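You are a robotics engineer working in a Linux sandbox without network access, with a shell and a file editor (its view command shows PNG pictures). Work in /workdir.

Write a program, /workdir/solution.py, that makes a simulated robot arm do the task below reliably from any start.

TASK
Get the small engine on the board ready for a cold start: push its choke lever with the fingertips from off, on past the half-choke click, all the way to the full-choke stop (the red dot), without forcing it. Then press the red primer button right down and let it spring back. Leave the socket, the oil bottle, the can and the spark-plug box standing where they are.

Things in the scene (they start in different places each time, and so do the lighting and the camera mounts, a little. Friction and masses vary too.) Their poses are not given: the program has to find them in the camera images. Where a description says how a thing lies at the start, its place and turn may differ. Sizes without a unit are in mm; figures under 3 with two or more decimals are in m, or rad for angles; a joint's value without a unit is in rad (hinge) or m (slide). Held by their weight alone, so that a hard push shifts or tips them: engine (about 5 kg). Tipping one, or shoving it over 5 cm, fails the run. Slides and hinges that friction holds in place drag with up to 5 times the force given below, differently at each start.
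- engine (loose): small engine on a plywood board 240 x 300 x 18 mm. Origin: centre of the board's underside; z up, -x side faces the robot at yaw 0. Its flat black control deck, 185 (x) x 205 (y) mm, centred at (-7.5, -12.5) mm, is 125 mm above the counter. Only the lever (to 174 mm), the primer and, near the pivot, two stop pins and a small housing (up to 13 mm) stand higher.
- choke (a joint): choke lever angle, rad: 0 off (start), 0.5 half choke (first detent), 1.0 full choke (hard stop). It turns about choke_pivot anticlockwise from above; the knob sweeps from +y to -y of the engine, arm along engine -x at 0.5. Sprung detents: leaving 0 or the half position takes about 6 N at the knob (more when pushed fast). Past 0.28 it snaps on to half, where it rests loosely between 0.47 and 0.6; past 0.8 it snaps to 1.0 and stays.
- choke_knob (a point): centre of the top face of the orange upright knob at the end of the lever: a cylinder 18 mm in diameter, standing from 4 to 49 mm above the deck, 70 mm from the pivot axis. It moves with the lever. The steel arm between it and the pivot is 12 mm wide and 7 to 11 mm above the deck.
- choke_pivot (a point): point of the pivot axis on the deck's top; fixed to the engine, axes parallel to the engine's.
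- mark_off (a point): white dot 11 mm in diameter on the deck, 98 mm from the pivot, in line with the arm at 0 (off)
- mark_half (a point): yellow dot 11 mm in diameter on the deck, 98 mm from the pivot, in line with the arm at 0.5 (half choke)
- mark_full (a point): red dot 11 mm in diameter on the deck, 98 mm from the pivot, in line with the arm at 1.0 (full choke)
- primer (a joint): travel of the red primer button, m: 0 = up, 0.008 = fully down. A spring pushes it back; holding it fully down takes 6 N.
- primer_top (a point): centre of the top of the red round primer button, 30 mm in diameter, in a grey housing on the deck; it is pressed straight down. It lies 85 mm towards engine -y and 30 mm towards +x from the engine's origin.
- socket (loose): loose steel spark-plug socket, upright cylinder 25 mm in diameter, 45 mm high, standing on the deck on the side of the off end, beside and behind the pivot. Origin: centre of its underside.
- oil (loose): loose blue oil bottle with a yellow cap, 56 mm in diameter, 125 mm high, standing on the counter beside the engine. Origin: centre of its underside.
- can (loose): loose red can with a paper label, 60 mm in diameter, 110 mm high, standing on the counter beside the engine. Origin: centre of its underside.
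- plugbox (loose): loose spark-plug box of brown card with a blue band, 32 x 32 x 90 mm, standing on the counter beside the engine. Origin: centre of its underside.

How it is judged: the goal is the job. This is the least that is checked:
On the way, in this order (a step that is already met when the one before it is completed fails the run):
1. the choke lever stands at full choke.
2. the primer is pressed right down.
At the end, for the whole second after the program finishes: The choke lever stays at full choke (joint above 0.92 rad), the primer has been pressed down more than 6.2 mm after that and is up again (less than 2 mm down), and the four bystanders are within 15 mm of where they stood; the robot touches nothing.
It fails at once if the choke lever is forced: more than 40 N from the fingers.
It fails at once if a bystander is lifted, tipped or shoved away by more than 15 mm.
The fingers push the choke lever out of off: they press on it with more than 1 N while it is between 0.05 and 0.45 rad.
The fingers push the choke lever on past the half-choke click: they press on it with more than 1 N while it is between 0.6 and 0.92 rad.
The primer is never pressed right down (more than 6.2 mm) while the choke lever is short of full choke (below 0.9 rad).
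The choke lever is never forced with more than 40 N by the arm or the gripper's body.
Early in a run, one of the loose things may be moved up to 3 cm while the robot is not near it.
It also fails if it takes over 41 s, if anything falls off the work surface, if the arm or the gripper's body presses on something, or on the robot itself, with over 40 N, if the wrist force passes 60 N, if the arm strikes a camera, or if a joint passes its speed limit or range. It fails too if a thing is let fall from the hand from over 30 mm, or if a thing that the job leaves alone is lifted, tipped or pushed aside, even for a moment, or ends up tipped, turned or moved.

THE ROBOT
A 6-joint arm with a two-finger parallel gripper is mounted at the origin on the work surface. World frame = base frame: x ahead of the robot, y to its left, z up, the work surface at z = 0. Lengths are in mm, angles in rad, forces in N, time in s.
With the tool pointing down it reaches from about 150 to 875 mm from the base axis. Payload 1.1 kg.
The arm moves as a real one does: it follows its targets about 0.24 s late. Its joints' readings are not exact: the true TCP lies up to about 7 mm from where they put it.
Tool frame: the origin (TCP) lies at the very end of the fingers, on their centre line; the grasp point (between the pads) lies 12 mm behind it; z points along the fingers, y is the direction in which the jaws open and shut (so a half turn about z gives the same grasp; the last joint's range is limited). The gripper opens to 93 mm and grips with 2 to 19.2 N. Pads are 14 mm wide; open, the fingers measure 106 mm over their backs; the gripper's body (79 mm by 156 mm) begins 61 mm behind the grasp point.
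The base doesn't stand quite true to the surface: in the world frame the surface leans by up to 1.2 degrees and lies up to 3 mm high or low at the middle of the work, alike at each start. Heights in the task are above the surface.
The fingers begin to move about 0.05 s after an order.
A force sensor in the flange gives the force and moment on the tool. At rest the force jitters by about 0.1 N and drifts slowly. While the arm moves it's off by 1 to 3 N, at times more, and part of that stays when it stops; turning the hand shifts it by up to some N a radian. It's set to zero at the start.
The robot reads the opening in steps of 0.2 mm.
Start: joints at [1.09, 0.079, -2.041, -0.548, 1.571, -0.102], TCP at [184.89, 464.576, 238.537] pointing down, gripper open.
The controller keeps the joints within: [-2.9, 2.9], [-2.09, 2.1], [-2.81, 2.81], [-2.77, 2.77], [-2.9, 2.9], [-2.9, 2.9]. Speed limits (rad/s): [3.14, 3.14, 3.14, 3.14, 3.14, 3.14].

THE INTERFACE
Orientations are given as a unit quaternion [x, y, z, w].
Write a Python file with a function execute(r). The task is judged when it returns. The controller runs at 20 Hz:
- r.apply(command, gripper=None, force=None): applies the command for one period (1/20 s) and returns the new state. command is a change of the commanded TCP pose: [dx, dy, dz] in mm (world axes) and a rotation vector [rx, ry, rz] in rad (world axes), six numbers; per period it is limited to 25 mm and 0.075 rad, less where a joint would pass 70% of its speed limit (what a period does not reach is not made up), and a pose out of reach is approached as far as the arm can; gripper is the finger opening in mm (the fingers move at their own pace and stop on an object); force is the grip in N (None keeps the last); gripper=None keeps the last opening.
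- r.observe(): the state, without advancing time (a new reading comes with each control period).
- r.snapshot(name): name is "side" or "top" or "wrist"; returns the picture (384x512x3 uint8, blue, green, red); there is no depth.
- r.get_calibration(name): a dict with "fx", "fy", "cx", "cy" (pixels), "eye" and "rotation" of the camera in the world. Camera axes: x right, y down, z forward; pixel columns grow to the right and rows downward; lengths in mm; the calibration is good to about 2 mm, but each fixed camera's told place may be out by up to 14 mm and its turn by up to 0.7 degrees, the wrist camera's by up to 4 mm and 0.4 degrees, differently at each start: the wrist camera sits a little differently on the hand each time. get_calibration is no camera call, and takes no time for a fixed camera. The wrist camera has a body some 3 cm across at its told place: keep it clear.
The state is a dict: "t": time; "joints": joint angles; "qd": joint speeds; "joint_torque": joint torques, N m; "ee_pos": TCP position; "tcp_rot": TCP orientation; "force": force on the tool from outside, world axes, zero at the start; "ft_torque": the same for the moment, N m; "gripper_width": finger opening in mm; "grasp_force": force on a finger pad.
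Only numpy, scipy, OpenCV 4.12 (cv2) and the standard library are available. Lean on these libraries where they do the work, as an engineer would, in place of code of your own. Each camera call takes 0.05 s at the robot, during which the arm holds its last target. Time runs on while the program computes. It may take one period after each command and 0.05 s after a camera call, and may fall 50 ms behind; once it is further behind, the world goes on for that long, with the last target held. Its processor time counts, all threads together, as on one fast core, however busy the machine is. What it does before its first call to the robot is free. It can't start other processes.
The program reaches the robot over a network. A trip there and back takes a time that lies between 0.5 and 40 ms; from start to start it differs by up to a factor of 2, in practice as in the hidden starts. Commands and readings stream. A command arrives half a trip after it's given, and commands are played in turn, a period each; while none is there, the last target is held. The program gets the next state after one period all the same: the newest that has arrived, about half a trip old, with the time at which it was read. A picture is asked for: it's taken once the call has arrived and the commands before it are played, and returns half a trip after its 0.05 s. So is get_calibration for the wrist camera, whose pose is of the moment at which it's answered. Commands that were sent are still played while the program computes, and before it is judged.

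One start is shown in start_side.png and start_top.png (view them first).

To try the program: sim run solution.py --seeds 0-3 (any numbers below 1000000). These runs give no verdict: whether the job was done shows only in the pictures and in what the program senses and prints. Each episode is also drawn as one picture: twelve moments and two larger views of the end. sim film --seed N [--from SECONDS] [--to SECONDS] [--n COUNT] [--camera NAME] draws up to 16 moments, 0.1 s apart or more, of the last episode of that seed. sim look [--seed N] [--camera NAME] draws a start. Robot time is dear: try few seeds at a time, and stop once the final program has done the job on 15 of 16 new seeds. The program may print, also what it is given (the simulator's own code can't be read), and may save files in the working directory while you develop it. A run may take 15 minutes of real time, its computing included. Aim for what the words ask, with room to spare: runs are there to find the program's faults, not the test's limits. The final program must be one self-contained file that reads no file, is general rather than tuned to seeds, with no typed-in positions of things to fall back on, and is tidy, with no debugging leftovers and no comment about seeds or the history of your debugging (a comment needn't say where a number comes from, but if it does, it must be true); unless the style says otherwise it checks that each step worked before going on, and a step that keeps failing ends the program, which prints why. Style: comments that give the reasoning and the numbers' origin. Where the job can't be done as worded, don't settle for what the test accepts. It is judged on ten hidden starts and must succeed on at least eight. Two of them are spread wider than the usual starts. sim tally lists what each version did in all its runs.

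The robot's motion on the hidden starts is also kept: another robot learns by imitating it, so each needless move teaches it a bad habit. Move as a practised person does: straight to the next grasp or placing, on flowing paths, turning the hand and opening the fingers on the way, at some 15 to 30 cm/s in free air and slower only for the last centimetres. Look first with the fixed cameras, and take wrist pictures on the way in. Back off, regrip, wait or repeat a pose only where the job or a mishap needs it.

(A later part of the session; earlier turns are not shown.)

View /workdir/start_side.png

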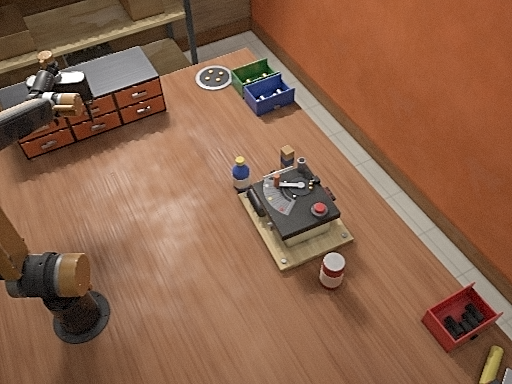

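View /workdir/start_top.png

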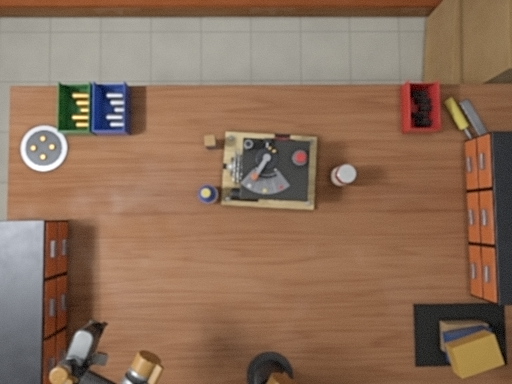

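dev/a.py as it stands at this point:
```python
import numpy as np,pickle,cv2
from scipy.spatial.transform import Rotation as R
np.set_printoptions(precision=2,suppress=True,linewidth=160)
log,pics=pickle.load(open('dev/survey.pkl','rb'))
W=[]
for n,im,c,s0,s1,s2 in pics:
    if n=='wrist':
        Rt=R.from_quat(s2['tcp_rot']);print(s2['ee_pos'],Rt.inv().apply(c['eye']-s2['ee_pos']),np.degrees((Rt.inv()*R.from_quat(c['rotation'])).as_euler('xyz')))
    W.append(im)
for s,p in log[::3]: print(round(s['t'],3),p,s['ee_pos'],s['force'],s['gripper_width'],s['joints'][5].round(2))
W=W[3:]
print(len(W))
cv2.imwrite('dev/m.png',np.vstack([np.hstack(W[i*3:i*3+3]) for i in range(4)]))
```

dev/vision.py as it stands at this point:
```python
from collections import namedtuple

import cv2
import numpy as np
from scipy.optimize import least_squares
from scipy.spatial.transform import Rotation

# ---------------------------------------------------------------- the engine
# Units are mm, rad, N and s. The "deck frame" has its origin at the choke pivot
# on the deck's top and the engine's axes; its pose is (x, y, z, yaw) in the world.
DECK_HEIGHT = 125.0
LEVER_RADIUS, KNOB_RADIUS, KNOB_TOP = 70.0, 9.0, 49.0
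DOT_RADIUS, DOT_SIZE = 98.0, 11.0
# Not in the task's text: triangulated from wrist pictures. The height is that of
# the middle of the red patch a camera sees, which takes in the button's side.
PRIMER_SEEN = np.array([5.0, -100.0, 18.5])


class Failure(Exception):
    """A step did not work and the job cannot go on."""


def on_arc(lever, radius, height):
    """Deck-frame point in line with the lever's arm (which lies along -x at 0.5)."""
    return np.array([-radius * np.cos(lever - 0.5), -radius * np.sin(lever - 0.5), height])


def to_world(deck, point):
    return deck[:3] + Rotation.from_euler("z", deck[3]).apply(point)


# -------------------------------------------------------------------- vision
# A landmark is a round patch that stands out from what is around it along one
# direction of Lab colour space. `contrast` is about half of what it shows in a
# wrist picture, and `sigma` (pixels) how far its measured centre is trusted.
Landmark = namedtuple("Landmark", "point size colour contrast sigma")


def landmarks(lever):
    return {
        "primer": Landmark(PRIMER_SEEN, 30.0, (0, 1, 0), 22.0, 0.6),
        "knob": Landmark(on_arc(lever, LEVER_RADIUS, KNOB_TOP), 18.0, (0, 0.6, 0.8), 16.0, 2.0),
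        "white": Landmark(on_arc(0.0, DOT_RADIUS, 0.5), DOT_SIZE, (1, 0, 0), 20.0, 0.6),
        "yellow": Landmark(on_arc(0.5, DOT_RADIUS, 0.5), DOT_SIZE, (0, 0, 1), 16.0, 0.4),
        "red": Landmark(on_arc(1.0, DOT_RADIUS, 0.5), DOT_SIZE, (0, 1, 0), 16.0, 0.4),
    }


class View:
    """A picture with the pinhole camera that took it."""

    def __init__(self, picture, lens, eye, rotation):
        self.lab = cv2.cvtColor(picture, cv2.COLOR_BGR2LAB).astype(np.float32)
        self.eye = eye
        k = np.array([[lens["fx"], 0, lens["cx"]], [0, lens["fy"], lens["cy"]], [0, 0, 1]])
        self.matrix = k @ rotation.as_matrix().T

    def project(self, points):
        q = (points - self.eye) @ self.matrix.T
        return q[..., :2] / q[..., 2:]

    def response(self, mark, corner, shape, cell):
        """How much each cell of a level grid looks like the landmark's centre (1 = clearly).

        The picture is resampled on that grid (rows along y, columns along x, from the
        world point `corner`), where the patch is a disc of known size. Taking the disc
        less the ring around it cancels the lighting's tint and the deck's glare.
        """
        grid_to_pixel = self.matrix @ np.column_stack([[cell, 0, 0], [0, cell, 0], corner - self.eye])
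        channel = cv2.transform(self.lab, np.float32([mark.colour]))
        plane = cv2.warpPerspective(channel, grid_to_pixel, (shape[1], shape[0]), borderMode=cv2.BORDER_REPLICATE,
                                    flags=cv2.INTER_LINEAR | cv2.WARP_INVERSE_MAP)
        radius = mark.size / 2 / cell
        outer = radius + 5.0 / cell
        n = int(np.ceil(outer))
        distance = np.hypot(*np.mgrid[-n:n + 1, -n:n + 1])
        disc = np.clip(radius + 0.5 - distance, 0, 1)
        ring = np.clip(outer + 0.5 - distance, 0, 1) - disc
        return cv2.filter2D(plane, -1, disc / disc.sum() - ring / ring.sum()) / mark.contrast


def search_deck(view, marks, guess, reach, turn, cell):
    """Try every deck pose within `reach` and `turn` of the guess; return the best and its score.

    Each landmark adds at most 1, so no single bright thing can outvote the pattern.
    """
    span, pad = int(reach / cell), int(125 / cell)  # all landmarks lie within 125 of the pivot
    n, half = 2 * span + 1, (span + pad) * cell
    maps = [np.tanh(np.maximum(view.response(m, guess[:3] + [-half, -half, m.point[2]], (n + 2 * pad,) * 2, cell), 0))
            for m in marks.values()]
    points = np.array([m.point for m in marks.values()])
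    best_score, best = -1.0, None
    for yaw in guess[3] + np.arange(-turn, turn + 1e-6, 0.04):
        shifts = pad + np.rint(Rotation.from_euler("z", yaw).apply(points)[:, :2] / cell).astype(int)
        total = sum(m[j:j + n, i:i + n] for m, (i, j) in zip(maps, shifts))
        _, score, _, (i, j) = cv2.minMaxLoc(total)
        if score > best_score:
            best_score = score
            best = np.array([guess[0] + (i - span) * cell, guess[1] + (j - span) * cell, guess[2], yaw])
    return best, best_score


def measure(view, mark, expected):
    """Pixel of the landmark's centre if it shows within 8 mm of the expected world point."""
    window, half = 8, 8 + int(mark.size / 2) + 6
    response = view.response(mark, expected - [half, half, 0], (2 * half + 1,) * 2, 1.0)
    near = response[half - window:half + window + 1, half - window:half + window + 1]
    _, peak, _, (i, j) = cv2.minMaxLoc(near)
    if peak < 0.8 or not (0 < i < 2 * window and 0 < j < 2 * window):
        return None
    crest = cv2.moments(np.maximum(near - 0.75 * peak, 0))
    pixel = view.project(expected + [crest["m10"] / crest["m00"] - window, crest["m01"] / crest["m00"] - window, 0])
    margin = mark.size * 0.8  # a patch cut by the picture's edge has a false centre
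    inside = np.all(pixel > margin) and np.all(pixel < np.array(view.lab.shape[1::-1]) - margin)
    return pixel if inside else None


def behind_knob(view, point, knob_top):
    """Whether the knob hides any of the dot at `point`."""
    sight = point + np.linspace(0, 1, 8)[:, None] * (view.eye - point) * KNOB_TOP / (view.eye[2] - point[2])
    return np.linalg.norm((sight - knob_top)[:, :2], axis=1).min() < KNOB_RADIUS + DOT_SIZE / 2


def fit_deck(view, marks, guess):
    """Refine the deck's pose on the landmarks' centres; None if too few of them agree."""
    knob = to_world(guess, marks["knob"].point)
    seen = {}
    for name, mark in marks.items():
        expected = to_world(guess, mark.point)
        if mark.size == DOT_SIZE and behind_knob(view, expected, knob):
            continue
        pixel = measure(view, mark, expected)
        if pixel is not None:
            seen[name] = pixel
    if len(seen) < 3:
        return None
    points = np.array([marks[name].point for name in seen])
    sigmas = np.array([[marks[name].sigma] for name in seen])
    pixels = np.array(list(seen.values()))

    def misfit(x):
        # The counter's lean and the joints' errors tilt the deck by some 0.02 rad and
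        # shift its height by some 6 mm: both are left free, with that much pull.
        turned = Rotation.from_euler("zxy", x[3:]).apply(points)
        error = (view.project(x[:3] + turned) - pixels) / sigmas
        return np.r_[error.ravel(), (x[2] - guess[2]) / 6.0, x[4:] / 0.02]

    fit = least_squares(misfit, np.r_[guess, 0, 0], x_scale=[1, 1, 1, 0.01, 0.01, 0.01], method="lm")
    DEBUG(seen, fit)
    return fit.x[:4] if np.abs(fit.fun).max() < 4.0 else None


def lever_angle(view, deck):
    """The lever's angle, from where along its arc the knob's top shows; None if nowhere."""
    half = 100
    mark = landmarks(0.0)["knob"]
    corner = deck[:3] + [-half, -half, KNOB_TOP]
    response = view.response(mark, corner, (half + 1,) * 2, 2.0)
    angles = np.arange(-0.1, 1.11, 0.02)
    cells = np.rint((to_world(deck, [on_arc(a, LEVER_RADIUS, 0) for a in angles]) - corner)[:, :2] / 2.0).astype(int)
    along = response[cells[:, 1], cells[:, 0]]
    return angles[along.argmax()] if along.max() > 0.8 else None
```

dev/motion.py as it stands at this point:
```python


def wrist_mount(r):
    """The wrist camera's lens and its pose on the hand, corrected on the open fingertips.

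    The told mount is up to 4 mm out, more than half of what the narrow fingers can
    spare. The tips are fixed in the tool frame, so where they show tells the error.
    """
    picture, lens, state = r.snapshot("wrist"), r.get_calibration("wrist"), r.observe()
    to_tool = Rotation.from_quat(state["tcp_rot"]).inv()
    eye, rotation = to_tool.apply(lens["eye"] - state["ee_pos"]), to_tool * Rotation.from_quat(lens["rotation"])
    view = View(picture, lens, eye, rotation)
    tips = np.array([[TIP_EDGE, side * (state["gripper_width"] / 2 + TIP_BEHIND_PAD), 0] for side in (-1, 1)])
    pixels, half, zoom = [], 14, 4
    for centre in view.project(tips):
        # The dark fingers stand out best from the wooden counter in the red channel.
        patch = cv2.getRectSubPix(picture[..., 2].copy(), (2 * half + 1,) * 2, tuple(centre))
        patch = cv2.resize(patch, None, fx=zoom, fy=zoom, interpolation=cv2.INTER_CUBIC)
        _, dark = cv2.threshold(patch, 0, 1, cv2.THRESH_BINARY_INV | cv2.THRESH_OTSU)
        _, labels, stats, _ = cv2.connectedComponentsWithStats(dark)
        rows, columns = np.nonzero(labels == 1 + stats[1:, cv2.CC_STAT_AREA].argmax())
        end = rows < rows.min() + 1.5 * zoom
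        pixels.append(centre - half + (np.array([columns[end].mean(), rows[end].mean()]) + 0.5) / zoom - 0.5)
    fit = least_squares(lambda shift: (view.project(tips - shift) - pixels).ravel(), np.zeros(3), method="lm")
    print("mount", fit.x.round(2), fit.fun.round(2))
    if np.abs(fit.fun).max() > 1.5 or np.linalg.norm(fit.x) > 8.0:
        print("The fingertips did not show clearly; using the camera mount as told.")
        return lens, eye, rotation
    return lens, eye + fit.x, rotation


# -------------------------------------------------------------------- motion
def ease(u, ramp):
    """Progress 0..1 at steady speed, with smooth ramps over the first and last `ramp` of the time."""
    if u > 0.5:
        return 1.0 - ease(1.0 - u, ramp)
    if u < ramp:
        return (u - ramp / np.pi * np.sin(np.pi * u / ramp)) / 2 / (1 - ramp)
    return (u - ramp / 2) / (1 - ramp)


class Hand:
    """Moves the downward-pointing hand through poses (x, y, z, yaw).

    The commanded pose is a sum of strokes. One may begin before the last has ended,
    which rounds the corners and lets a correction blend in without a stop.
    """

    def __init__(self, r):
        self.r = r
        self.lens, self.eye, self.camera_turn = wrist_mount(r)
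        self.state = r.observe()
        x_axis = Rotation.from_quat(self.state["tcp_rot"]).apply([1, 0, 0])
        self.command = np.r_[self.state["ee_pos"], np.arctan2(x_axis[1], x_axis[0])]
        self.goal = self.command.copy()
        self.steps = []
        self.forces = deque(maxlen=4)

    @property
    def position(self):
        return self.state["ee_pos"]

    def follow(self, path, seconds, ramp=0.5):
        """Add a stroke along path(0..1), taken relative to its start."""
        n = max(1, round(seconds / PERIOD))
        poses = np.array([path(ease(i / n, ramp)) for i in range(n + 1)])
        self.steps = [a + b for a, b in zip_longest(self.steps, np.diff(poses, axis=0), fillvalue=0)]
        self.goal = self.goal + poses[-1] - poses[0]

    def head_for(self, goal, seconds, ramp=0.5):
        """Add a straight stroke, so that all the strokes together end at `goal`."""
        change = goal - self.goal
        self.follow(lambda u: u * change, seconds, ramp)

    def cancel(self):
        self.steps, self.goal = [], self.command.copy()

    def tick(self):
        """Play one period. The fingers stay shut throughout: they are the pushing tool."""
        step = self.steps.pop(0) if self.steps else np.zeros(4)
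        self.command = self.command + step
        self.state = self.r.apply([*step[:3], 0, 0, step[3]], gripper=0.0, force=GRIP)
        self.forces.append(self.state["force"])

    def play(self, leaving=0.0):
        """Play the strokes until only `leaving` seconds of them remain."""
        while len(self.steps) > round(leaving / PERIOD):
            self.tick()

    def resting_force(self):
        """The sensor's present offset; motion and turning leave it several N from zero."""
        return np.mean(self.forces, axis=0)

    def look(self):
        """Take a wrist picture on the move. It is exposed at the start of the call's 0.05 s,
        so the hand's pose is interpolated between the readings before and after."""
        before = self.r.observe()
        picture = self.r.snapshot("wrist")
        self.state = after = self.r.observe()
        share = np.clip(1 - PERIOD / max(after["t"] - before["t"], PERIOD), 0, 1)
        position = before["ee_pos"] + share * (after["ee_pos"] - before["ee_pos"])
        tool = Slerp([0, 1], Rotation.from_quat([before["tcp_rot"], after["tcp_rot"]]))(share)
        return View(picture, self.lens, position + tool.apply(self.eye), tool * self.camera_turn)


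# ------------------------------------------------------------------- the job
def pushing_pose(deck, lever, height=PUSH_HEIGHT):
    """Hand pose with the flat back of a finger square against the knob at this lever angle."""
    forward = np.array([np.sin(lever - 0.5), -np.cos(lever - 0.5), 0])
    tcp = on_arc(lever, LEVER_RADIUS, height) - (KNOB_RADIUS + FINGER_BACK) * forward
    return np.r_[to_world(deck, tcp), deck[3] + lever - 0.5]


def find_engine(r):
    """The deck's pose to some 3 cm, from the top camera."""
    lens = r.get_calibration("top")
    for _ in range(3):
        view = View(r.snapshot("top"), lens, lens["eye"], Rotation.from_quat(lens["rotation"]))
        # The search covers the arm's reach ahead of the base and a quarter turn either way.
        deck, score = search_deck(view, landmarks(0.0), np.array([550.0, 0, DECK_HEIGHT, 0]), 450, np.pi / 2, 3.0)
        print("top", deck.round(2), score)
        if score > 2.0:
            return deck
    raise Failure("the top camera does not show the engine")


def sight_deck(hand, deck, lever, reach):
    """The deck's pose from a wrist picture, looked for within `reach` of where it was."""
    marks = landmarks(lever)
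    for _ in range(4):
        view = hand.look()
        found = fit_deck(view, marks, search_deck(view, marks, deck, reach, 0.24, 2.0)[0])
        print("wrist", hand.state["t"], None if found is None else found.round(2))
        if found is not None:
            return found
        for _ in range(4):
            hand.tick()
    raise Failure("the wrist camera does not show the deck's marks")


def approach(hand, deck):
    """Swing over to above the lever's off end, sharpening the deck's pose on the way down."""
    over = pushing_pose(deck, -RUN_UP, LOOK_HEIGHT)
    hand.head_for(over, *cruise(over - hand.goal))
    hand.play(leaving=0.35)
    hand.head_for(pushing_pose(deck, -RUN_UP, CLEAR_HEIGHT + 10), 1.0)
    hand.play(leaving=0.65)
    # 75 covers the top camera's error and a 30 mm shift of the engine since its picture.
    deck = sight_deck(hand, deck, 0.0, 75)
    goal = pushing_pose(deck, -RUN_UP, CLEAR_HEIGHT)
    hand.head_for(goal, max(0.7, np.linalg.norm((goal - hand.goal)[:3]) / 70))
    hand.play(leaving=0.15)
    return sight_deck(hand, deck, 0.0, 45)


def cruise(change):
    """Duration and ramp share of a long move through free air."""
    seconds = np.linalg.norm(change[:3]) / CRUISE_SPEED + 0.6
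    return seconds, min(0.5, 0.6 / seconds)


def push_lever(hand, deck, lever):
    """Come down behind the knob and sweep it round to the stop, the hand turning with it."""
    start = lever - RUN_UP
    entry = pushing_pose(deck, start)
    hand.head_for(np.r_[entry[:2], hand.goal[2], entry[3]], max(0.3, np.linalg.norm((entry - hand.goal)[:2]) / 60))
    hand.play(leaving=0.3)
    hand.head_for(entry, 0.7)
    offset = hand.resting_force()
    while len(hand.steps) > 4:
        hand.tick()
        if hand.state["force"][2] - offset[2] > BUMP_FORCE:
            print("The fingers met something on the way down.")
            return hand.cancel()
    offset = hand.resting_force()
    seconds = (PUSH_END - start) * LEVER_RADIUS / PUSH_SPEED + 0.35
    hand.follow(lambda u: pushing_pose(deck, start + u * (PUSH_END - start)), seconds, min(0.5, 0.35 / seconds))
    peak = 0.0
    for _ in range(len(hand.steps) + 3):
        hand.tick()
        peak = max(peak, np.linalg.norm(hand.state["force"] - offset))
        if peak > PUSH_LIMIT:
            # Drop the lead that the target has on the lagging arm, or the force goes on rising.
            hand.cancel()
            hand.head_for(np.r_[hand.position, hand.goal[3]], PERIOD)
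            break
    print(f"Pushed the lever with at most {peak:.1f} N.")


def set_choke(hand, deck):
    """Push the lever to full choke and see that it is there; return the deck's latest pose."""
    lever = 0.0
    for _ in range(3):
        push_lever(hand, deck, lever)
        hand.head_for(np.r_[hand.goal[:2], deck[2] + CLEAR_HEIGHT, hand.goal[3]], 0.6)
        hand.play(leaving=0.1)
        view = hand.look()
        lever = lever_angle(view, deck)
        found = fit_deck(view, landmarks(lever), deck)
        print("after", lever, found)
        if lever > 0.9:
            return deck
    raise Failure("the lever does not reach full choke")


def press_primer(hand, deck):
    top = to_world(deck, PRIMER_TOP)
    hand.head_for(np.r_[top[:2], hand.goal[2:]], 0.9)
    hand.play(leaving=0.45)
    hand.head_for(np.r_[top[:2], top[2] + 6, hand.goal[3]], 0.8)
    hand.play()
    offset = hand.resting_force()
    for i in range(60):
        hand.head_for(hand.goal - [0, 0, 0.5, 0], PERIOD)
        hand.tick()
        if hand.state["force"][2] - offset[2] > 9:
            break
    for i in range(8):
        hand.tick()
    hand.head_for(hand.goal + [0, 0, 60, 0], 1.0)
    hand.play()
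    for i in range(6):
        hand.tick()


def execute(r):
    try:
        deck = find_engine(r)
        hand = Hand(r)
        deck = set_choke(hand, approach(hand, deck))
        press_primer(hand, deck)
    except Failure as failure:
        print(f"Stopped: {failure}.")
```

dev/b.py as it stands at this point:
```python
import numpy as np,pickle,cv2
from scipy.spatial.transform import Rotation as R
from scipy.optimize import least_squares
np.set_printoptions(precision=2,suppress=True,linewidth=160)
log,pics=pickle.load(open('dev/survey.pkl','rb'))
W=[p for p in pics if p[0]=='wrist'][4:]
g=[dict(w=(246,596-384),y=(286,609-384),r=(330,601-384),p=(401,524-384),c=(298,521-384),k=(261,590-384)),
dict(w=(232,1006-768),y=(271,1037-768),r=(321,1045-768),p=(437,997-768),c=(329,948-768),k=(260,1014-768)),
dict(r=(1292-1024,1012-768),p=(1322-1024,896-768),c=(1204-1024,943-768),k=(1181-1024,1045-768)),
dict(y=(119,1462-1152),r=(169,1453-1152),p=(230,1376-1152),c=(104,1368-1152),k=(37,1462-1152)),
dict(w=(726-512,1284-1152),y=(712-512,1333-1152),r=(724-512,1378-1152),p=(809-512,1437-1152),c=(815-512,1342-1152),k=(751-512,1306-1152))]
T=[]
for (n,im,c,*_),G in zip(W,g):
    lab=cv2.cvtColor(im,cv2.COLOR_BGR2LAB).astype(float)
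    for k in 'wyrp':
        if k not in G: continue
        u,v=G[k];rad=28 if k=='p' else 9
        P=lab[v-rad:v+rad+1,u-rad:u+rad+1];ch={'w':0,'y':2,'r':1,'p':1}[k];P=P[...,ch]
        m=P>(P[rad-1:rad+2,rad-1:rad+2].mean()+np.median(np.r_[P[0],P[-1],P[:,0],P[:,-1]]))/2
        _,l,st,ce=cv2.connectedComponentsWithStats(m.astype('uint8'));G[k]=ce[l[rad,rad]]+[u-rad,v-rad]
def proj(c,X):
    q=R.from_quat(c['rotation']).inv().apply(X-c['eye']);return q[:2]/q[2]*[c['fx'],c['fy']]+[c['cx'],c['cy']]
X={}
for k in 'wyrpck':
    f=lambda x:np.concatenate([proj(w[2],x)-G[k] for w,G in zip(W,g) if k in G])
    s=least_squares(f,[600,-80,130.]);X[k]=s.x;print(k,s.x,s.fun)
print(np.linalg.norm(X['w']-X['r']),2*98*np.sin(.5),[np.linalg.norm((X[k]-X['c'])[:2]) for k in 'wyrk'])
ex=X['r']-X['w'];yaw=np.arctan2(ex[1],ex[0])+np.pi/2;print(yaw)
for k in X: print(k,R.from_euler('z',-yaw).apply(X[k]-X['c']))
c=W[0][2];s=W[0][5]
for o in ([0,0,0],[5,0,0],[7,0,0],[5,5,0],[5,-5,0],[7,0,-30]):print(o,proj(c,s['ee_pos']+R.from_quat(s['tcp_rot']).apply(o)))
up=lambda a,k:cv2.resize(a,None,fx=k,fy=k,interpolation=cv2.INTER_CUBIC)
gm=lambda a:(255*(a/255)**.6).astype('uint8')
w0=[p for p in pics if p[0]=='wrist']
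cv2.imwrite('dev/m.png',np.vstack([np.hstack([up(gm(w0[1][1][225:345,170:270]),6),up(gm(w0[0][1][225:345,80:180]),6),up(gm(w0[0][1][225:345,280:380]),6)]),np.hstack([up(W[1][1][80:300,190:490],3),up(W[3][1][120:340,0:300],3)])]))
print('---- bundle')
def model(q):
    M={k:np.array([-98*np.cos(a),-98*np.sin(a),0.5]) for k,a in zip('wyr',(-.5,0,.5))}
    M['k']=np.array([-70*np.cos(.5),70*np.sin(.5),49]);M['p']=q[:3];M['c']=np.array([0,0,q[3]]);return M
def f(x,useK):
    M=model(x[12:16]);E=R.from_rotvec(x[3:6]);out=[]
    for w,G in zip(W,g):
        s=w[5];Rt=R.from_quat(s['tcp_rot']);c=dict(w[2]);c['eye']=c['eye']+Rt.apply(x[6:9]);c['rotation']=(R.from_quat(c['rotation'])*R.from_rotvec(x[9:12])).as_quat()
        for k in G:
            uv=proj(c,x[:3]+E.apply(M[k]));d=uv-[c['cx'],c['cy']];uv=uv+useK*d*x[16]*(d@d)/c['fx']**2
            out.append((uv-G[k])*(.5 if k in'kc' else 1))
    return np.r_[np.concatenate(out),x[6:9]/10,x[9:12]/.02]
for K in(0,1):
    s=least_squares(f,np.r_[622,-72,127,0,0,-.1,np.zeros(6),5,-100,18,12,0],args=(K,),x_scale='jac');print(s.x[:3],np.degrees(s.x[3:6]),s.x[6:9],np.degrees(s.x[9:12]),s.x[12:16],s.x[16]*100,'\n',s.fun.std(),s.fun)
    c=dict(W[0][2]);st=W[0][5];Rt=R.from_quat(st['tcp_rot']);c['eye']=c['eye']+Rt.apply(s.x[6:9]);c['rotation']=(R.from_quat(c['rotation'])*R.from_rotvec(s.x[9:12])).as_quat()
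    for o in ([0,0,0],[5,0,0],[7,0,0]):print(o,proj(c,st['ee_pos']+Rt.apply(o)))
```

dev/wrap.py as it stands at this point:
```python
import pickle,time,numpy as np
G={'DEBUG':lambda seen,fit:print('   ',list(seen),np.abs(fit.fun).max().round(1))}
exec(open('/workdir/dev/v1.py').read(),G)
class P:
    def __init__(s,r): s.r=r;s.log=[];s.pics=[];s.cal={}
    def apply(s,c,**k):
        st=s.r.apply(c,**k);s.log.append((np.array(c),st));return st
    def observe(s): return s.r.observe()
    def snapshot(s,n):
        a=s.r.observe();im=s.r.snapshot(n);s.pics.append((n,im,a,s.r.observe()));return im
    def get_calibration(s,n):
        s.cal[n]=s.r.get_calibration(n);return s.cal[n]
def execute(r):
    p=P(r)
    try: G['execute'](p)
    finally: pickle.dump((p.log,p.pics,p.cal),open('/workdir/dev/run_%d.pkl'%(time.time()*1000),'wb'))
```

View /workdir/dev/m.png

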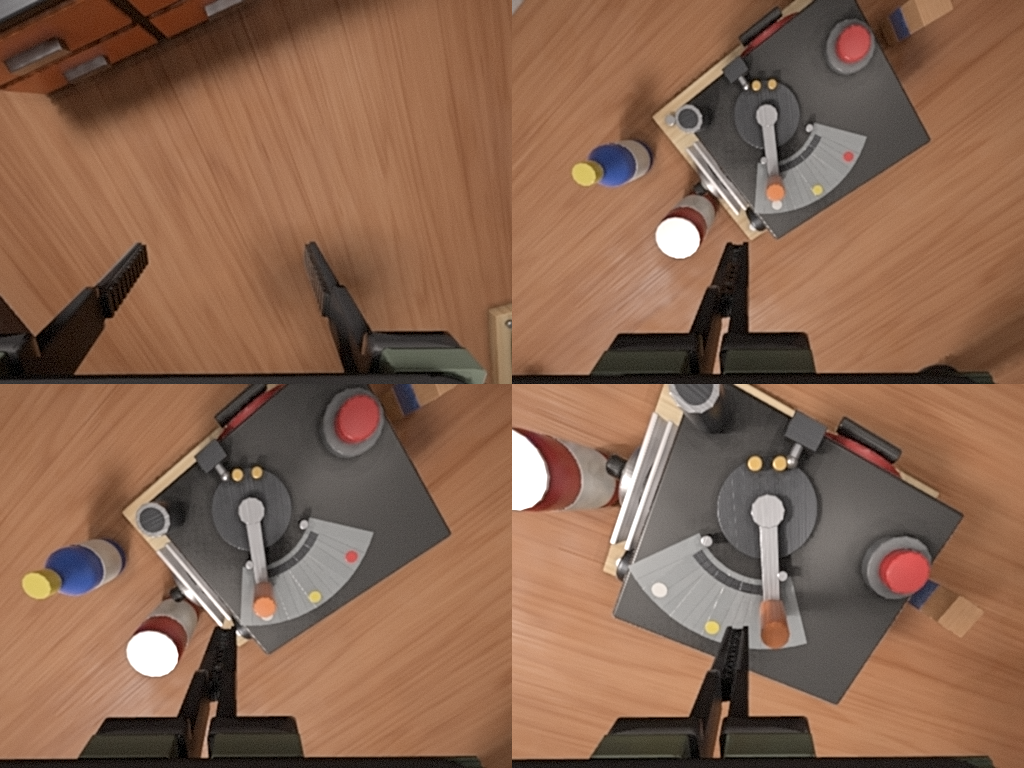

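```bash
cd /workdir; cat > solution.py <<'E'
"""Set a small engine's choke to full, then press its primer once.

The top camera finds the engine roughly and wrist pictures taken on the way in find it
exactly. The shut fingers sweep the knob round its arc, a wrist picture confirms full
choke, and the primer is pressed to its stop by feel. Units: mm, rad, N, s.
"""
from collections import deque, namedtuple
from itertools import zip_longest

import cv2
import numpy as np
from scipy.optimize import least_squares
from scipy.spatial.transform import Rotation, Slerp

# The engine. The deck frame has the engine's axes and its origin at the choke pivot,
# on the deck's top. A "deck" is that frame's pose in the world: (x, y, z, yaw).
DECK_HEIGHT = 125.0
LEVER_RADIUS, KNOB_RADIUS, KNOB_TOP = 70.0, 9.0, 49.0
DOT_RADIUS, DOT_SIZE = 98.0, 11.0
PRIMER_SIZE, PRIMER_TRAVEL = 30.0, 8.0
# The task gives neither the pivot's place nor the primer's height. The primer was
# triangulated from wrist pictures and its top measured by touch; the red patch that a
# camera sees takes in the button's side, so its middle lies lower than the top.
PRIMER_TOP = np.array([5.0, -100.0, 23.5])
PRIMER_SEEN = np.array([5.0, -100.0, 18.5])

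# The hand.
PERIOD = 0.05
GRIP = 19.0  # nearly the full grip, so that the shut fingers act as one stiff tool
FINGER_BACK = 7.0  # TCP to a shut finger's back: (106 - 93) / 2, and a little for its taper
# The corner of a fingertip that the wrist camera sees, measured in its pictures:
# this far along tool x, and this far outside the pad's face.
TIP_EDGE, TIP_OUTSIDE_PAD = 5.0, 5.0

# Fingertip heights above the deck.
PUSH_HEIGHT = 27.0  # the middle of the knob, 14 above the stop pins
CLEAR_HEIGHT = 72.0  # over 20 above the knob and the socket, the highest things there
LOOK_HEIGHT = 150.0  # the wrist camera takes in the whole deck from here

RUN_UP = 0.14  # lever angle by which the finger comes down behind the knob: a 10 mm gap
# The lever snaps to its stop from 0.8. The finger follows well past that, and ends
# 3.5 mm short of the knob at 1.0, so it never squeezes the lever against the stop.
PUSH_END = 0.95
CRUISE_SPEED, TURN_SPEED = 280.0, 1.1  # in free air; the controller clips turns at 1.5 rad/s
PUSH_SPEED = 50.0  # gentle, since the detents resist more when pushed fast
PRESS_SPEED = 20.0  # the 0.24 s lag then leaves the target 5 ahead, less than the travel

BUMP_FORCE = 6.0  # twice the sensor's usual error in motion
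PUSH_LIMIT = 22.0  # a detent's 6 plus the sensor's drift stays well under; 40 is forcing
TOUCH_FORCE = 1.2  # the primer's spring was measured to start at about 2
BOTTOM_FORCE = 8.0  # the spring gives only 6, so the rest comes from the button's stop


class Failure(Exception):
    """A step did not work and the job cannot go on."""


def on_arc(lever, radius, height):
    """Deck-frame point in line with the lever's arm (which lies along -x at 0.5)."""
    return np.array([-radius * np.cos(lever - 0.5), -radius * np.sin(lever - 0.5), height])


def to_world(deck, point):
    return deck[:3] + Rotation.from_euler("z", deck[3]).apply(point)


# ---------------------------------------------------------------------------- vision
# A landmark is a round patch that stands out from its surroundings along one direction
# of Lab colour space. `contrast` is somewhat less than it shows in a wrist picture, and
# `sigma` is how far its measured centre is trusted, in pixels.
Landmark = namedtuple("Landmark", "point size colour contrast sigma")


def landmarks(lever):
    return {
        "primer": Landmark(PRIMER_SEEN, PRIMER_SIZE, (0, 1, 0), 18.0, 0.6),
        "knob": Landmark(on_arc(lever, LEVER_RADIUS, KNOB_TOP), 2 * KNOB_RADIUS, (0, 0.6, 0.8), 16.0, 2.0),
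        "white": Landmark(on_arc(0.0, DOT_RADIUS, 0.5), DOT_SIZE, (1, 0, 0), 25.0, 0.6),
        "yellow": Landmark(on_arc(0.5, DOT_RADIUS, 0.5), DOT_SIZE, (0, 0, 1), 16.0, 0.4),
        "red": Landmark(on_arc(1.0, DOT_RADIUS, 0.5), DOT_SIZE, (0, 1, 0), 16.0, 0.4),
    }


class View:
    """A picture with the pinhole camera that took it."""

    def __init__(self, picture, lens, eye, rotation):
        self.lab = cv2.cvtColor(picture, cv2.COLOR_BGR2LAB).astype(np.float32)
        self.eye = eye
        intrinsics = np.array([[lens["fx"], 0, lens["cx"]], [0, lens["fy"], lens["cy"]], [0, 0, 1]])
        self.matrix = intrinsics @ rotation.as_matrix().T

    def project(self, points):
        q = (points - self.eye) @ self.matrix.T
        return q[..., :2] / q[..., 2:]

    def response(self, mark, centre, span, cell):
        """How much each cell of a level grid looks like the landmark's middle (1 = clearly).

        The grid reaches `span` cells each way from the world point `centre`, rows along y
        and columns along x. Resampled on it, the patch is a disc of known size; taking
        the disc less the ring around it cancels the light's tint and the deck's glare.
        """
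        corner = centre - [span * cell, span * cell, 0]
        grid_to_pixel = self.matrix @ np.column_stack([[cell, 0, 0], [0, cell, 0], corner - self.eye])
        channel = cv2.transform(self.lab, np.float32([mark.colour]))
        plane = cv2.warpPerspective(channel, grid_to_pixel, (2 * span + 1,) * 2, borderMode=cv2.BORDER_REPLICATE,
                                    flags=cv2.INTER_LINEAR | cv2.WARP_INVERSE_MAP)
        inner, outer = mark.size / 2 / cell, (mark.size / 2 + 5.0) / cell
        n = int(np.ceil(outer))
        distance = np.hypot(*np.mgrid[-n:n + 1, -n:n + 1])
        disc = np.clip(inner + 0.5 - distance, 0, 1)
        ring = np.clip(outer + 0.5 - distance, 0, 1) - disc
        return cv2.filter2D(plane, -1, disc / disc.sum() - ring / ring.sum()) / mark.contrast


def search_deck(view, marks, guess, reach, turn, cell):
    """The deck pose within `reach` and `turn` of the guess that best shows the landmarks.

    Each landmark scores at most 1, so no single bright thing can outvote the pattern.
    None unless the score passes 2, which takes at least three of them.
    """
    span, pad = int(reach / cell), int(125 / cell)  # all landmarks lie well within 125 of the pivot
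    maps = [np.tanh(np.maximum(view.response(mark, guess[:3] + [0, 0, mark.point[2]], span + pad, cell), 0))
            for mark in marks.values()]
    points = np.array([mark.point for mark in marks.values()])
    n = 2 * span + 1
    best, best_score = None, 2.0
    for yaw in guess[3] + np.arange(-turn, turn + 1e-6, 0.04):  # a step moves the dots by 4 mm
        shifts = pad + np.rint(Rotation.from_euler("z", yaw).apply(points)[:, :2] / cell).astype(int)
        _, score, _, (i, j) = cv2.minMaxLoc(sum(m[y:y + n, x:x + n] for m, (x, y) in zip(maps, shifts)))
        if score > best_score:
            best = np.array([guess[0] + (i - span) * cell, guess[1] + (j - span) * cell, guess[2], yaw])
            best_score = score
    return best


def measure(view, mark, expected):
    """Pixel of the landmark's middle, if it shows within 8 mm of the expected world point."""
    window, rim = 8, int(mark.size / 2) + 6  # the rim gives the filter's ring room
    response = view.response(mark, expected, window + rim, 1.0)[rim:-rim, rim:-rim]
    _, peak, _, (i, j) = cv2.minMaxLoc(response)
    if peak < 0.7 or not (0 < i < 2 * window and 0 < j < 2 * window):
        return None
    crest = cv2.moments(np.maximum(response - 0.75 * peak, 0))
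    middle = expected + [crest["m10"] / crest["m00"] - window, crest["m01"] / crest["m00"] - window, 0]
    # A patch cut by the picture's edge has a false middle.
    outline = view.project(middle + mark.size / 2 * np.array([[1, 0, 0], [0, 1, 0], [-1, 0, 0], [0, -1, 0]]))
    whole = np.all(outline > 0) and np.all(outline < view.lab.shape[1::-1])
    return view.project(middle) if whole else None


def behind_knob(view, dot, knob):
    """Whether the line of sight to any part of the dot passes through the knob."""
    sight = np.linspace(dot, dot + (view.eye - dot) * KNOB_TOP / (view.eye[2] - dot[2]), 8)
    return np.linalg.norm((sight - knob)[:, :2], axis=1).min() < KNOB_RADIUS + DOT_SIZE / 2


def locate_deck(view, guess, lever, reach):
    """The deck's pose from a wrist picture; None unless three or more landmarks agree on it."""
    marks = landmarks(lever)
    rough = search_deck(view, marks, guess, reach, 0.24, 2.0)
    if rough is None:
        return None
    seen = []
    for mark in marks.values():
        expected = to_world(rough, mark.point)
        if mark.size == DOT_SIZE and behind_knob(view, expected, to_world(rough, marks["knob"].point)):
            continue
        pixel = measure(view, mark, expected)
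        if pixel is not None:
            seen.append((mark.point, pixel, [mark.sigma]))

    def misfit(x, points, pixels, sigmas):
        # The counter's lean and the joints' errors tilt the deck by some 0.02 rad and
        # shift its height by some 6 mm: both are fitted too, with that much leeway.
        error = (view.project(x[:3] + Rotation.from_euler("zxy", x[3:]).apply(points)) - pixels) / sigmas
        return np.r_[error.ravel(), (x[2] - rough[2]) / 6.0, x[4:] / 0.02]

    while len(seen) >= 3:
        fit = least_squares(misfit, np.r_[rough, 0, 0], args=[np.array(column) for column in zip(*seen)],
                            x_scale=[1, 1, 1, 0.01, 0.01, 0.01], method="lm")
        if np.abs(fit.fun).max() < 4.0:
            return fit.x[:4]
        del seen[np.abs(fit.fun[:-3]).argmax() // 2]
    return None


def lever_angle(view, deck):
    """The lever's angle, from where on its arc the knob shows; None if nowhere.

    Glare can bleach the knob's top, so its side is looked for as well.
    """
    span, cell = 50, 2.0
    knob = landmarks(0.0)["knob"]
    response = sum(view.response(knob, deck[:3] + [0, 0, height], span, cell) for height in (KNOB_TOP, KNOB_TOP / 2))
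    angles = np.linspace(0.0, 1.0, 51)
    arc = to_world(deck, [on_arc(angle, LEVER_RADIUS, 0) for angle in angles]) - deck[:3]
    columns, rows = (span + np.rint(arc[:, :2] / cell).astype(int)).T
    along = response[rows, columns]
    return angles[along.argmax()] if along.max() > 0.7 else None


def wrist_mount(r):
    """The wrist camera's lens and its pose in the tool frame, corrected on the open fingertips.

    The told mount is up to 4 mm out, over half of what a 14 mm wide finger can spare.
    The tips' places in the tool frame are known, so where they show tells the error.
    """
    picture, lens, state = r.snapshot("wrist"), r.get_calibration("wrist"), r.observe()
    to_tool = Rotation.from_quat(state["tcp_rot"]).inv()
    eye, rotation = to_tool.apply(lens["eye"] - state["ee_pos"]), to_tool * Rotation.from_quat(lens["rotation"])
    view = View(picture, lens, eye, rotation)
    tips = np.array([[TIP_EDGE, side * (state["gripper_width"] / 2 + TIP_OUTSIDE_PAD), 0] for side in (-1, 1)])
    red = cv2.extractChannel(picture, 2)  # the channel in which dark fingers differ most from wood
    pixels, half, zoom = [], 14, 4
    for centre in view.project(tips):
        patch = cv2.getRectSubPix(red, (2 * half + 1,) * 2, tuple(centre))
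        patch = cv2.resize(patch, None, fx=zoom, fy=zoom, interpolation=cv2.INTER_CUBIC)
        _, dark = cv2.threshold(patch, 0, 1, cv2.THRESH_BINARY_INV | cv2.THRESH_OTSU)
        _, labels, stats, _ = cv2.connectedComponentsWithStats(dark)
        rows, columns = np.nonzero(labels == 1 + stats[1:, cv2.CC_STAT_AREA].argmax())
        end = rows < rows.min() + 1.5 * zoom  # the fingers point up the picture
        pixels.append(centre - half + (np.array([columns[end].mean(), rows[end].mean()]) + 0.5) / zoom - 0.5)
    fit = least_squares(lambda shift: (view.project(tips - shift) - pixels).ravel(), np.zeros(3), method="lm")
    if np.abs(fit.fun).max() > 2.0 or np.linalg.norm(fit.x) > 8.0:
        print("The fingertips did not show clearly; using the wrist camera's mount as told.")
        return lens, eye, rotation
    return lens, eye + fit.x, rotation


# ---------------------------------------------------------------------------- motion
def ease(u, ramp):
    """Progress 0..1 at steady speed, with smooth ramps over the first and last `ramp` of the time."""
    if u > 0.5:
        return 1.0 - ease(1.0 - u, ramp)
    if u < ramp:
        return (u - ramp / np.pi * np.sin(np.pi * u / ramp)) / 2 / (1 - ramp)
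    return (u - ramp / 2) / (1 - ramp)


class Hand:
    """Moves the downward-pointing hand through poses (x, y, z, yaw).

    The commanded pose is a sum of strokes. One may begin before the last has ended,
    which rounds the corners and lets a correction blend in without a stop.
    """

    def __init__(self, r):
        self.r = r
        self.lens, self.eye, self.camera_rotation = wrist_mount(r)
        self.state = r.observe()
        x_axis = Rotation.from_quat(self.state["tcp_rot"]).apply([1, 0, 0])
        self.command = np.r_[self.position, np.arctan2(x_axis[1], x_axis[0])]
        self.goal = self.command.copy()  # where the strokes now planned will end
        self.steps = []
        self.forces = deque(maxlen=5)

    @property
    def position(self):
        return self.state["ee_pos"]

    def follow(self, path, seconds, ramp_seconds=0.6):
        """Add a stroke along path(0..1), taken relative to its start."""
        n = max(1, round(seconds / PERIOD))
        poses = np.array([path(ease(i / n, min(0.5, ramp_seconds / seconds))) for i in range(n + 1)])
        self.steps = [a + b for a, b in zip_longest(self.steps, np.diff(poses, axis=0), fillvalue=0)]
        self.goal = self.goal + poses[-1] - poses[0]

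    def head_for(self, goal, seconds):
        """Add a straight stroke to `goal`, of `seconds` or as much longer as the speed limits ask."""
        change = goal - self.goal
        cruising = max(np.linalg.norm(change[:3]) / CRUISE_SPEED, abs(change[3]) / TURN_SPEED)
        self.follow(lambda u: u * change, max(seconds, cruising + min(cruising, 0.6)))

    def head_for_height(self, z, seconds):
        self.head_for(np.r_[self.goal[:2], z, self.goal[3]], seconds)

    def head_over(self, pose, seconds):
        self.head_for(np.r_[pose[:2], self.goal[2], pose[3]], seconds)

    def halt(self):
        """Drop the strokes and the target's lead on the lagging arm, so that a force stops rising."""
        self.steps, self.goal = [], self.command.copy()
        self.head_for(np.r_[self.position, self.goal[3]], PERIOD)

    def tick(self):
        """Play one period. The fingers shut as the hand sets off, and stay shut."""
        step = self.steps.pop(0) if self.steps else np.zeros(4)
        self.command = self.command + step
        self.state = self.r.apply([*step[:3], 0, 0, step[3]], gripper=0.0, force=GRIP)
        self.forces.append(self.state["force"])

    def play(self, leaving=0.0, limit=np.inf):
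        """Play the strokes until `leaving` seconds of them remain; halt and return False
        if the force changes by more than `limit` on the way."""
        offset = self.force_offset()
        while len(self.steps) > round(leaving / PERIOD):
            self.tick()
            if np.linalg.norm(self.state["force"] - offset) > limit:
                self.halt()
                return False
        return True

    def force_offset(self):
        """The sensor's recent mean; moving and turning leave it several N from zero."""
        return np.mean(self.forces, axis=0) if self.forces else self.state["force"]

    def look(self):
        """Take a wrist picture on the move. It is exposed at the start of the call's 0.05 s,
        so the hand's pose is interpolated between the readings before and after."""
        before = self.r.observe()
        picture = self.r.snapshot("wrist")
        self.state = after = self.r.observe()
        share = 1 - PERIOD / max(after["t"] - before["t"], PERIOD)
        position = before["ee_pos"] + share * (after["ee_pos"] - before["ee_pos"])
        tool = Slerp([0, 1], Rotation.from_quat([before["tcp_rot"], after["tcp_rot"]]))(share)
        return View(picture, self.lens, position + tool.apply(self.eye), tool * self.camera_rotation)


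# --------------------------------------------------------------------------- the job
def pushing_pose(deck, lever, height=PUSH_HEIGHT):
    """Hand pose with the flat back of a finger square against the knob at this lever angle.

    Of the two such turns, this one has the wrist camera on the pivot's side, over the deck.
    """
    forward = np.array([np.sin(lever - 0.5), -np.cos(lever - 0.5), 0])
    tcp = on_arc(lever, LEVER_RADIUS, height) - (KNOB_RADIUS + FINGER_BACK) * forward
    return np.r_[to_world(deck, tcp), deck[3] + lever - 0.5]


def find_engine(r):
    """The deck's pose to some 3 cm, from the top camera."""
    lens = r.get_calibration("top")
    # The search covers the arm's reach ahead of the base, and a quarter turn either way.
    middle = np.array([550.0, 0.0, DECK_HEIGHT, 0.0])
    for _ in range(3):
        view = View(r.snapshot("top"), lens, lens["eye"], Rotation.from_quat(lens["rotation"]))
        deck = search_deck(view, landmarks(0.0), middle, 450, np.pi / 2, 3.0)
        if deck is not None:
            return deck
    raise Failure("the top camera does not show the engine")


def sight(hand, deck, lever, reach):
    """The deck's pose and the lever's angle from a wrist picture; `deck` and `lever` are
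    what is expected. If the picture is unclear, look again from higher up."""
    for height in (None, LOOK_HEIGHT, LOOK_HEIGHT + 50):
        if height is not None:
            hand.head_for(pushing_pose(deck, 0.5, height), 1.0)
            hand.play()
            reach = 120
        view = hand.look()
        found = locate_deck(view, deck, lever, reach)
        angle = None if found is None else lever_angle(view, found)
        if angle is not None:
            return found, angle
        print("The wrist picture is unclear.")
    raise Failure("the wrist camera does not show the deck's marks and the knob")


def approach(hand, deck):
    """Swing over to the lever's off end, sharpening the deck's pose twice on the way down."""
    hand.head_for(pushing_pose(deck, -RUN_UP, LOOK_HEIGHT), 1.0)
    hand.play(leaving=0.45)
    hand.head_for_height(deck[2] + CLEAR_HEIGHT, 1.2)
    hand.play(leaving=0.8)
    # The reach covers the top camera's error and a 30 mm shift of the engine since.
    deck, _ = sight(hand, deck, 0.0, 75)
    hand.head_for(pushing_pose(deck, -RUN_UP, CLEAR_HEIGHT), 0.7)
    hand.play(leaving=0.4)
    # This picture is the closer one, and the hand now hardly moves sideways.
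    return sight(hand, deck, 0.0, 45)


def push_lever(hand, deck, lever):
    """Come down behind the knob and sweep it round to the stop, the hand turning with it."""
    start = lever - RUN_UP
    hand.head_for(pushing_pose(deck, start, CLEAR_HEIGHT), 0.3)
    hand.play(leaving=0.3)
    hand.head_for_height(deck[2] + PUSH_HEIGHT, 0.8)
    if not hand.play(leaving=0.25, limit=BUMP_FORCE):
        print("The fingers met something on the way down.")
        return
    sweep, ramp = PUSH_END - start, 0.35
    hand.follow(lambda u: pushing_pose(deck, start + u * sweep), sweep * LEVER_RADIUS / PUSH_SPEED + ramp, ramp)
    if not hand.play(limit=PUSH_LIMIT):
        print("The lever resisted too much; easing off.")


def primer_pose(hand, deck, above):
    """Hand pose over the primer; the button is round, so the hand keeps its turn."""
    return np.r_[to_world(deck, PRIMER_TOP + [0, 0, above]), hand.goal[3]]


def set_choke(hand, deck, lever):
    """Push the lever to full choke and see that it is there; return the deck's latest pose."""
    for _ in range(3):
        push_lever(hand, deck, lever)
        # Lift over the knob and set off for the primer, checking the lever on the way.
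        hand.head_for_height(deck[2] + CLEAR_HEIGHT, 0.6)
        hand.play(leaving=0.25)
        hand.head_over(primer_pose(hand, deck, 0), 1.0)
        hand.play(leaving=0.75)
        deck, lever = sight(hand, deck, 1.0, 30)
        print(f"The lever is seen at {lever:.2f} rad.")
        if lever > 0.9:
            return deck
    raise Failure("the lever does not reach full choke")


def press_to_stop(hand, offset, lowest):
    """Feel downward until something stops the fingers; return the height at which they
    first touched and their travel from there (0 if they met no stop above `lowest`)."""
    touch = hand.position[2]
    while hand.command[2] > lowest:
        # At its lagging distance the target would crush the button into its stop. So it
        # runs only to 1 mm past where the stop must be, and from there creeps at 3 mm/s.
        room = hand.command[2] - (touch - PRIMER_TRAVEL - 1.0)
        hand.head_for_height(hand.goal[2] - np.clip(room, 3.0 * PERIOD, PRESS_SPEED * PERIOD), PERIOD)
        hand.tick()
        force = hand.state["force"][2] - offset
        if force < TOUCH_FORCE:
            touch = hand.position[2]
        elif force > BOTTOM_FORCE:
            return touch, touch - hand.position[2]
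    return touch, 0.0


def release(hand, offset, touch):
    """Lift clear of the button; return whether its spring kept it against the fingers on the way up."""
    hand.head_for_height(touch + 45.0, 1.2)
    followed_to = -np.inf
    while hand.steps:
        hand.tick()
        if hand.state["force"][2] - offset > TOUCH_FORCE:
            followed_to = hand.position[2]
    return followed_to > touch - PRIMER_TRAVEL / 2  # readings come some 3 mm apart


def prime(hand, deck):
    """Press the primer right down and let it spring back."""
    for attempt in range(3):
        if attempt:
            hand.head_for(pushing_pose(deck, 1.0, LOOK_HEIGHT), 1.0)
            hand.play()
            deck, _ = sight(hand, deck, 1.0, 45)
        hand.head_over(primer_pose(hand, deck, 0), 0.5)
        hand.play(leaving=0.5)
        hand.head_for(primer_pose(hand, deck, 9.0), 0.8)
        hand.play(leaving=0.15)
        offset = hand.force_offset()[2]
        # The search ends 10 mm below where the stop should be, beyond any error in height.
        touch, travel = press_to_stop(hand, offset, primer_pose(hand, deck, -PRIMER_TRAVEL - 10.0)[2])
        sprang_back = release(hand, offset, touch)
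        print(f"The primer went down {travel:.1f} mm and {'sprang' if sprang_back else 'did not spring'} back.")
        if travel > PRIMER_TRAVEL - 1.5 and sprang_back:
            return
    raise Failure("the primer does not go right down and come back")


def execute(r):
    try:
        deck = find_engine(r)
        hand = Hand(r)
        deck, lever = approach(hand, deck)
        deck = set_choke(hand, deck, lever)
        prime(hand, deck)
        print("Done: full choke, primed once.")
    except Failure as failure:
        print(f"Stopped: {failure}.")
E
cat > dev/wrap.py <<'E'
import pickle,time,numpy as np
np.set_printoptions(precision=2,suppress=True,linewidth=160)
G={}
exec(open('/workdir/solution.py').read(),G)
def spy(n,f):
    o=G[n]
    def w(*a,**k):
        x=o(*a,**k);print('  ',n,f(x,*a));return x
    G[n]=w
spy('find_engine',lambda x,*a:x);spy('sight',lambda x,h,*a:(round(h.state['t'],2),x[0],h.position))
spy('least_squares',lambda x,*a:(len(x.fun),np.abs(x.fun).max().round(1),x.x if len(x.x)==3 else ''))
spy('press_to_stop',lambda x,h,o,l:'touch err %.1f'%(x[0]-l-18))
class P:
    def __init__(s,r): s.r=r;s.log=[];s.pics=[];s.cal={}
    def apply(s,c,**k):
        st=s.r.apply(c,**k);s.log.append((np.array(c),st));return st
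    def observe(s): return s.r.observe()
    def snapshot(s,n):
        a=s.r.observe();im=s.r.snapshot(n);s.pics.append((n,im,a,s.r.observe()));return im
    def get_calibration(s,n):
        s.cal[n]=s.r.get_calibration(n);return s.cal[n]
def execute(r):
    p=P(r)
    try: G['execute'](p)
    finally: pickle.dump((p.log,p.pics,p.cal),open('/workdir/dev/run_%d.pkl'%(time.time()*1000),'wb'))
E
cat > dev/plot.py <<'E'
import pickle,glob,sys,numpy as np,cv2
rows=[]
for f in sorted(glob.glob('dev/run_*'))[-int(sys.argv[1]):]:
    log,pics,cal=pickle.load(open(f,'rb'))
    t=np.array([s['t'] for c,s in log]);p=np.array([s['ee_pos'] for c,s in log]);F=np.array([s['force'] for c,s in log])
    v=np.r_[0,np.linalg.norm(np.diff(p,axis=0),axis=1)/np.maximum(np.diff(t),1e-3)]
    im=np.full((288,760,3),255,'uint8');X=t*760/max(12,t[-1])
    for y in (-10,0,10,20): cv2.line(im,(0,200-8*y),(760,200-8*y),(200,200,200))
    for Y,c in [(288-v*.9,(0,0,0)),(288-(p[:,2]-120)*1.5,(200,0,200))]+[(200-8*F[:,i],c) for i,c in enumerate([(0,0,255),(0,160,0),(255,0,0)])]:
        cv2.polylines(im,[np.c_[X,Y].astype('int32')],False,c,1,cv2.LINE_AA)
    rows.append(np.hstack([im]+[cv2.resize(q[1],(384,288)) for q in (pics[2],pics[3],pics[-1])]))
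cv2.imwrite('dev/m.png',np.vstack(rows))
E
sim run dev/wrap.py --seeds 12,22,8; python3 dev/plot.py 3
```

View /workdir/dev/m.png

```text
seed 12: ran (16.69 s, 0.12 s of it while the program computed)
  peaks (forces smoothed over 0.04 s; joint_speed as a share of its limit): {'wrist_N': 14.24, 'joint_speed': 0.25}
  printed:
       find_engine [643.    96.   125.    -0.57]
       least_squares (4, np.float64(0.0), array([-1.37,  0.89,  2.13]))
       least_squares (11, np.float64(1.0), '')
       sight (3.08, array([639.16,  89.89, 124.16,  -0.57]), array([623.68, 173.22, 271.44]))
       least_squares (11, np.float64(1.0), '')
       sight (3.54, array([639.71,  88.95, 123.74,  -0.58]), array([632.73, 166.66, 233.34]))
       least_squares (11, np.float64(1.7), '')
       sight (6.76, array([639.47,  88.18, 124.27,  -0.58]), array([573.39, 112.92, 187.81]))
    The lever is seen at 0.98 rad.
       press_to_stop touch err -0.2
    The primer went down 8.2 mm and did not spring back.
       least_squares (11, np.float64(0.9), '')
       sight (11.47, array([639.18,  88.96, 124.65,  -0.57]), array([572.99, 102.49, 269.57]))
       press_to_stop touch err -0.4
    The primer went down 8.3 mm and sprang back.
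    Done: full choke, primed once.
seed 22: ran (12.14 s, 0.12 s of it while the program computed)
  peaks (forces smoothed over 0.04 s; joint_speed as a share of its limit): {'wrist_N': 13.6, 'joint_speed': 0.26}
  printed:
       find_engine [589.   -75.   125.     0.39]
       least_squares (4, np.float64(0.4), array([ 1.56,  0.2 , -1.68]))
       least_squares (11, np.float64(1.0), '')
       sight (3.09, array([592.93, -64.96, 123.69,   0.4 ]), array([518.62, -32.18, 270.26]))
       least_squares (11, np.float64(1.1), '')
       sight (3.56, array([593.12, -65.42, 123.83,   0.4 ]), array([526.58, -39.92, 233.41]))
       least_squares (11, np.float64(1.6), '')
       sight (6.78, array([593.27, -65.51, 124.87,   0.41]), array([ 537.49, -107.7 ,  187.6 ]))
    The lever is seen at 1.00 rad.
       press_to_stop touch err -2.0
    The primer went down 8.8 mm and sprang back.
    Done: full choke, primed once.
seed 8: ran (11.17 s, 0.12 s of it while the program computed)
  peaks (forces smoothed over 0.04 s; joint_speed as a share of its limit): {'wrist_N': 13.43, 'joint_speed': 0.26}
  printed:
       find_engine [529.   162.   125.     0.31]
       least_squares (4, np.float64(0.2), array([0.86, 1.81, 0.72]))
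       least_squares (11, np.float64(0.9), '')
       sight (2.27, array([524.99, 168.77, 126.72,   0.29]), array([459.01, 208.05, 270.38]))
       least_squares (11, np.float64(1.1), '')
       sight (2.74, array([525.11, 169.14, 126.69,   0.29]), array([467.89, 202.13, 233.89]))
       least_squares (11, np.float64(2.0), '')
       sight (5.95, array([526.01, 168.56, 126.85,   0.29]), array([464.6 , 134.06, 189.48]))
    The lever is seen at 1.00 rad.
       press_to_stop touch err -1.0
    The primer went down 8.9 mm and sprang back.
    Done: full choke, primed once.
seed 8 drawn, picture: /workdir/pics/film_6_8.png
seed 12 drawn, picture: /workdir/pics/film_6_12.png
seed 22 drawn, picture: /workdir/pics/film_6_22.png
3 run
```

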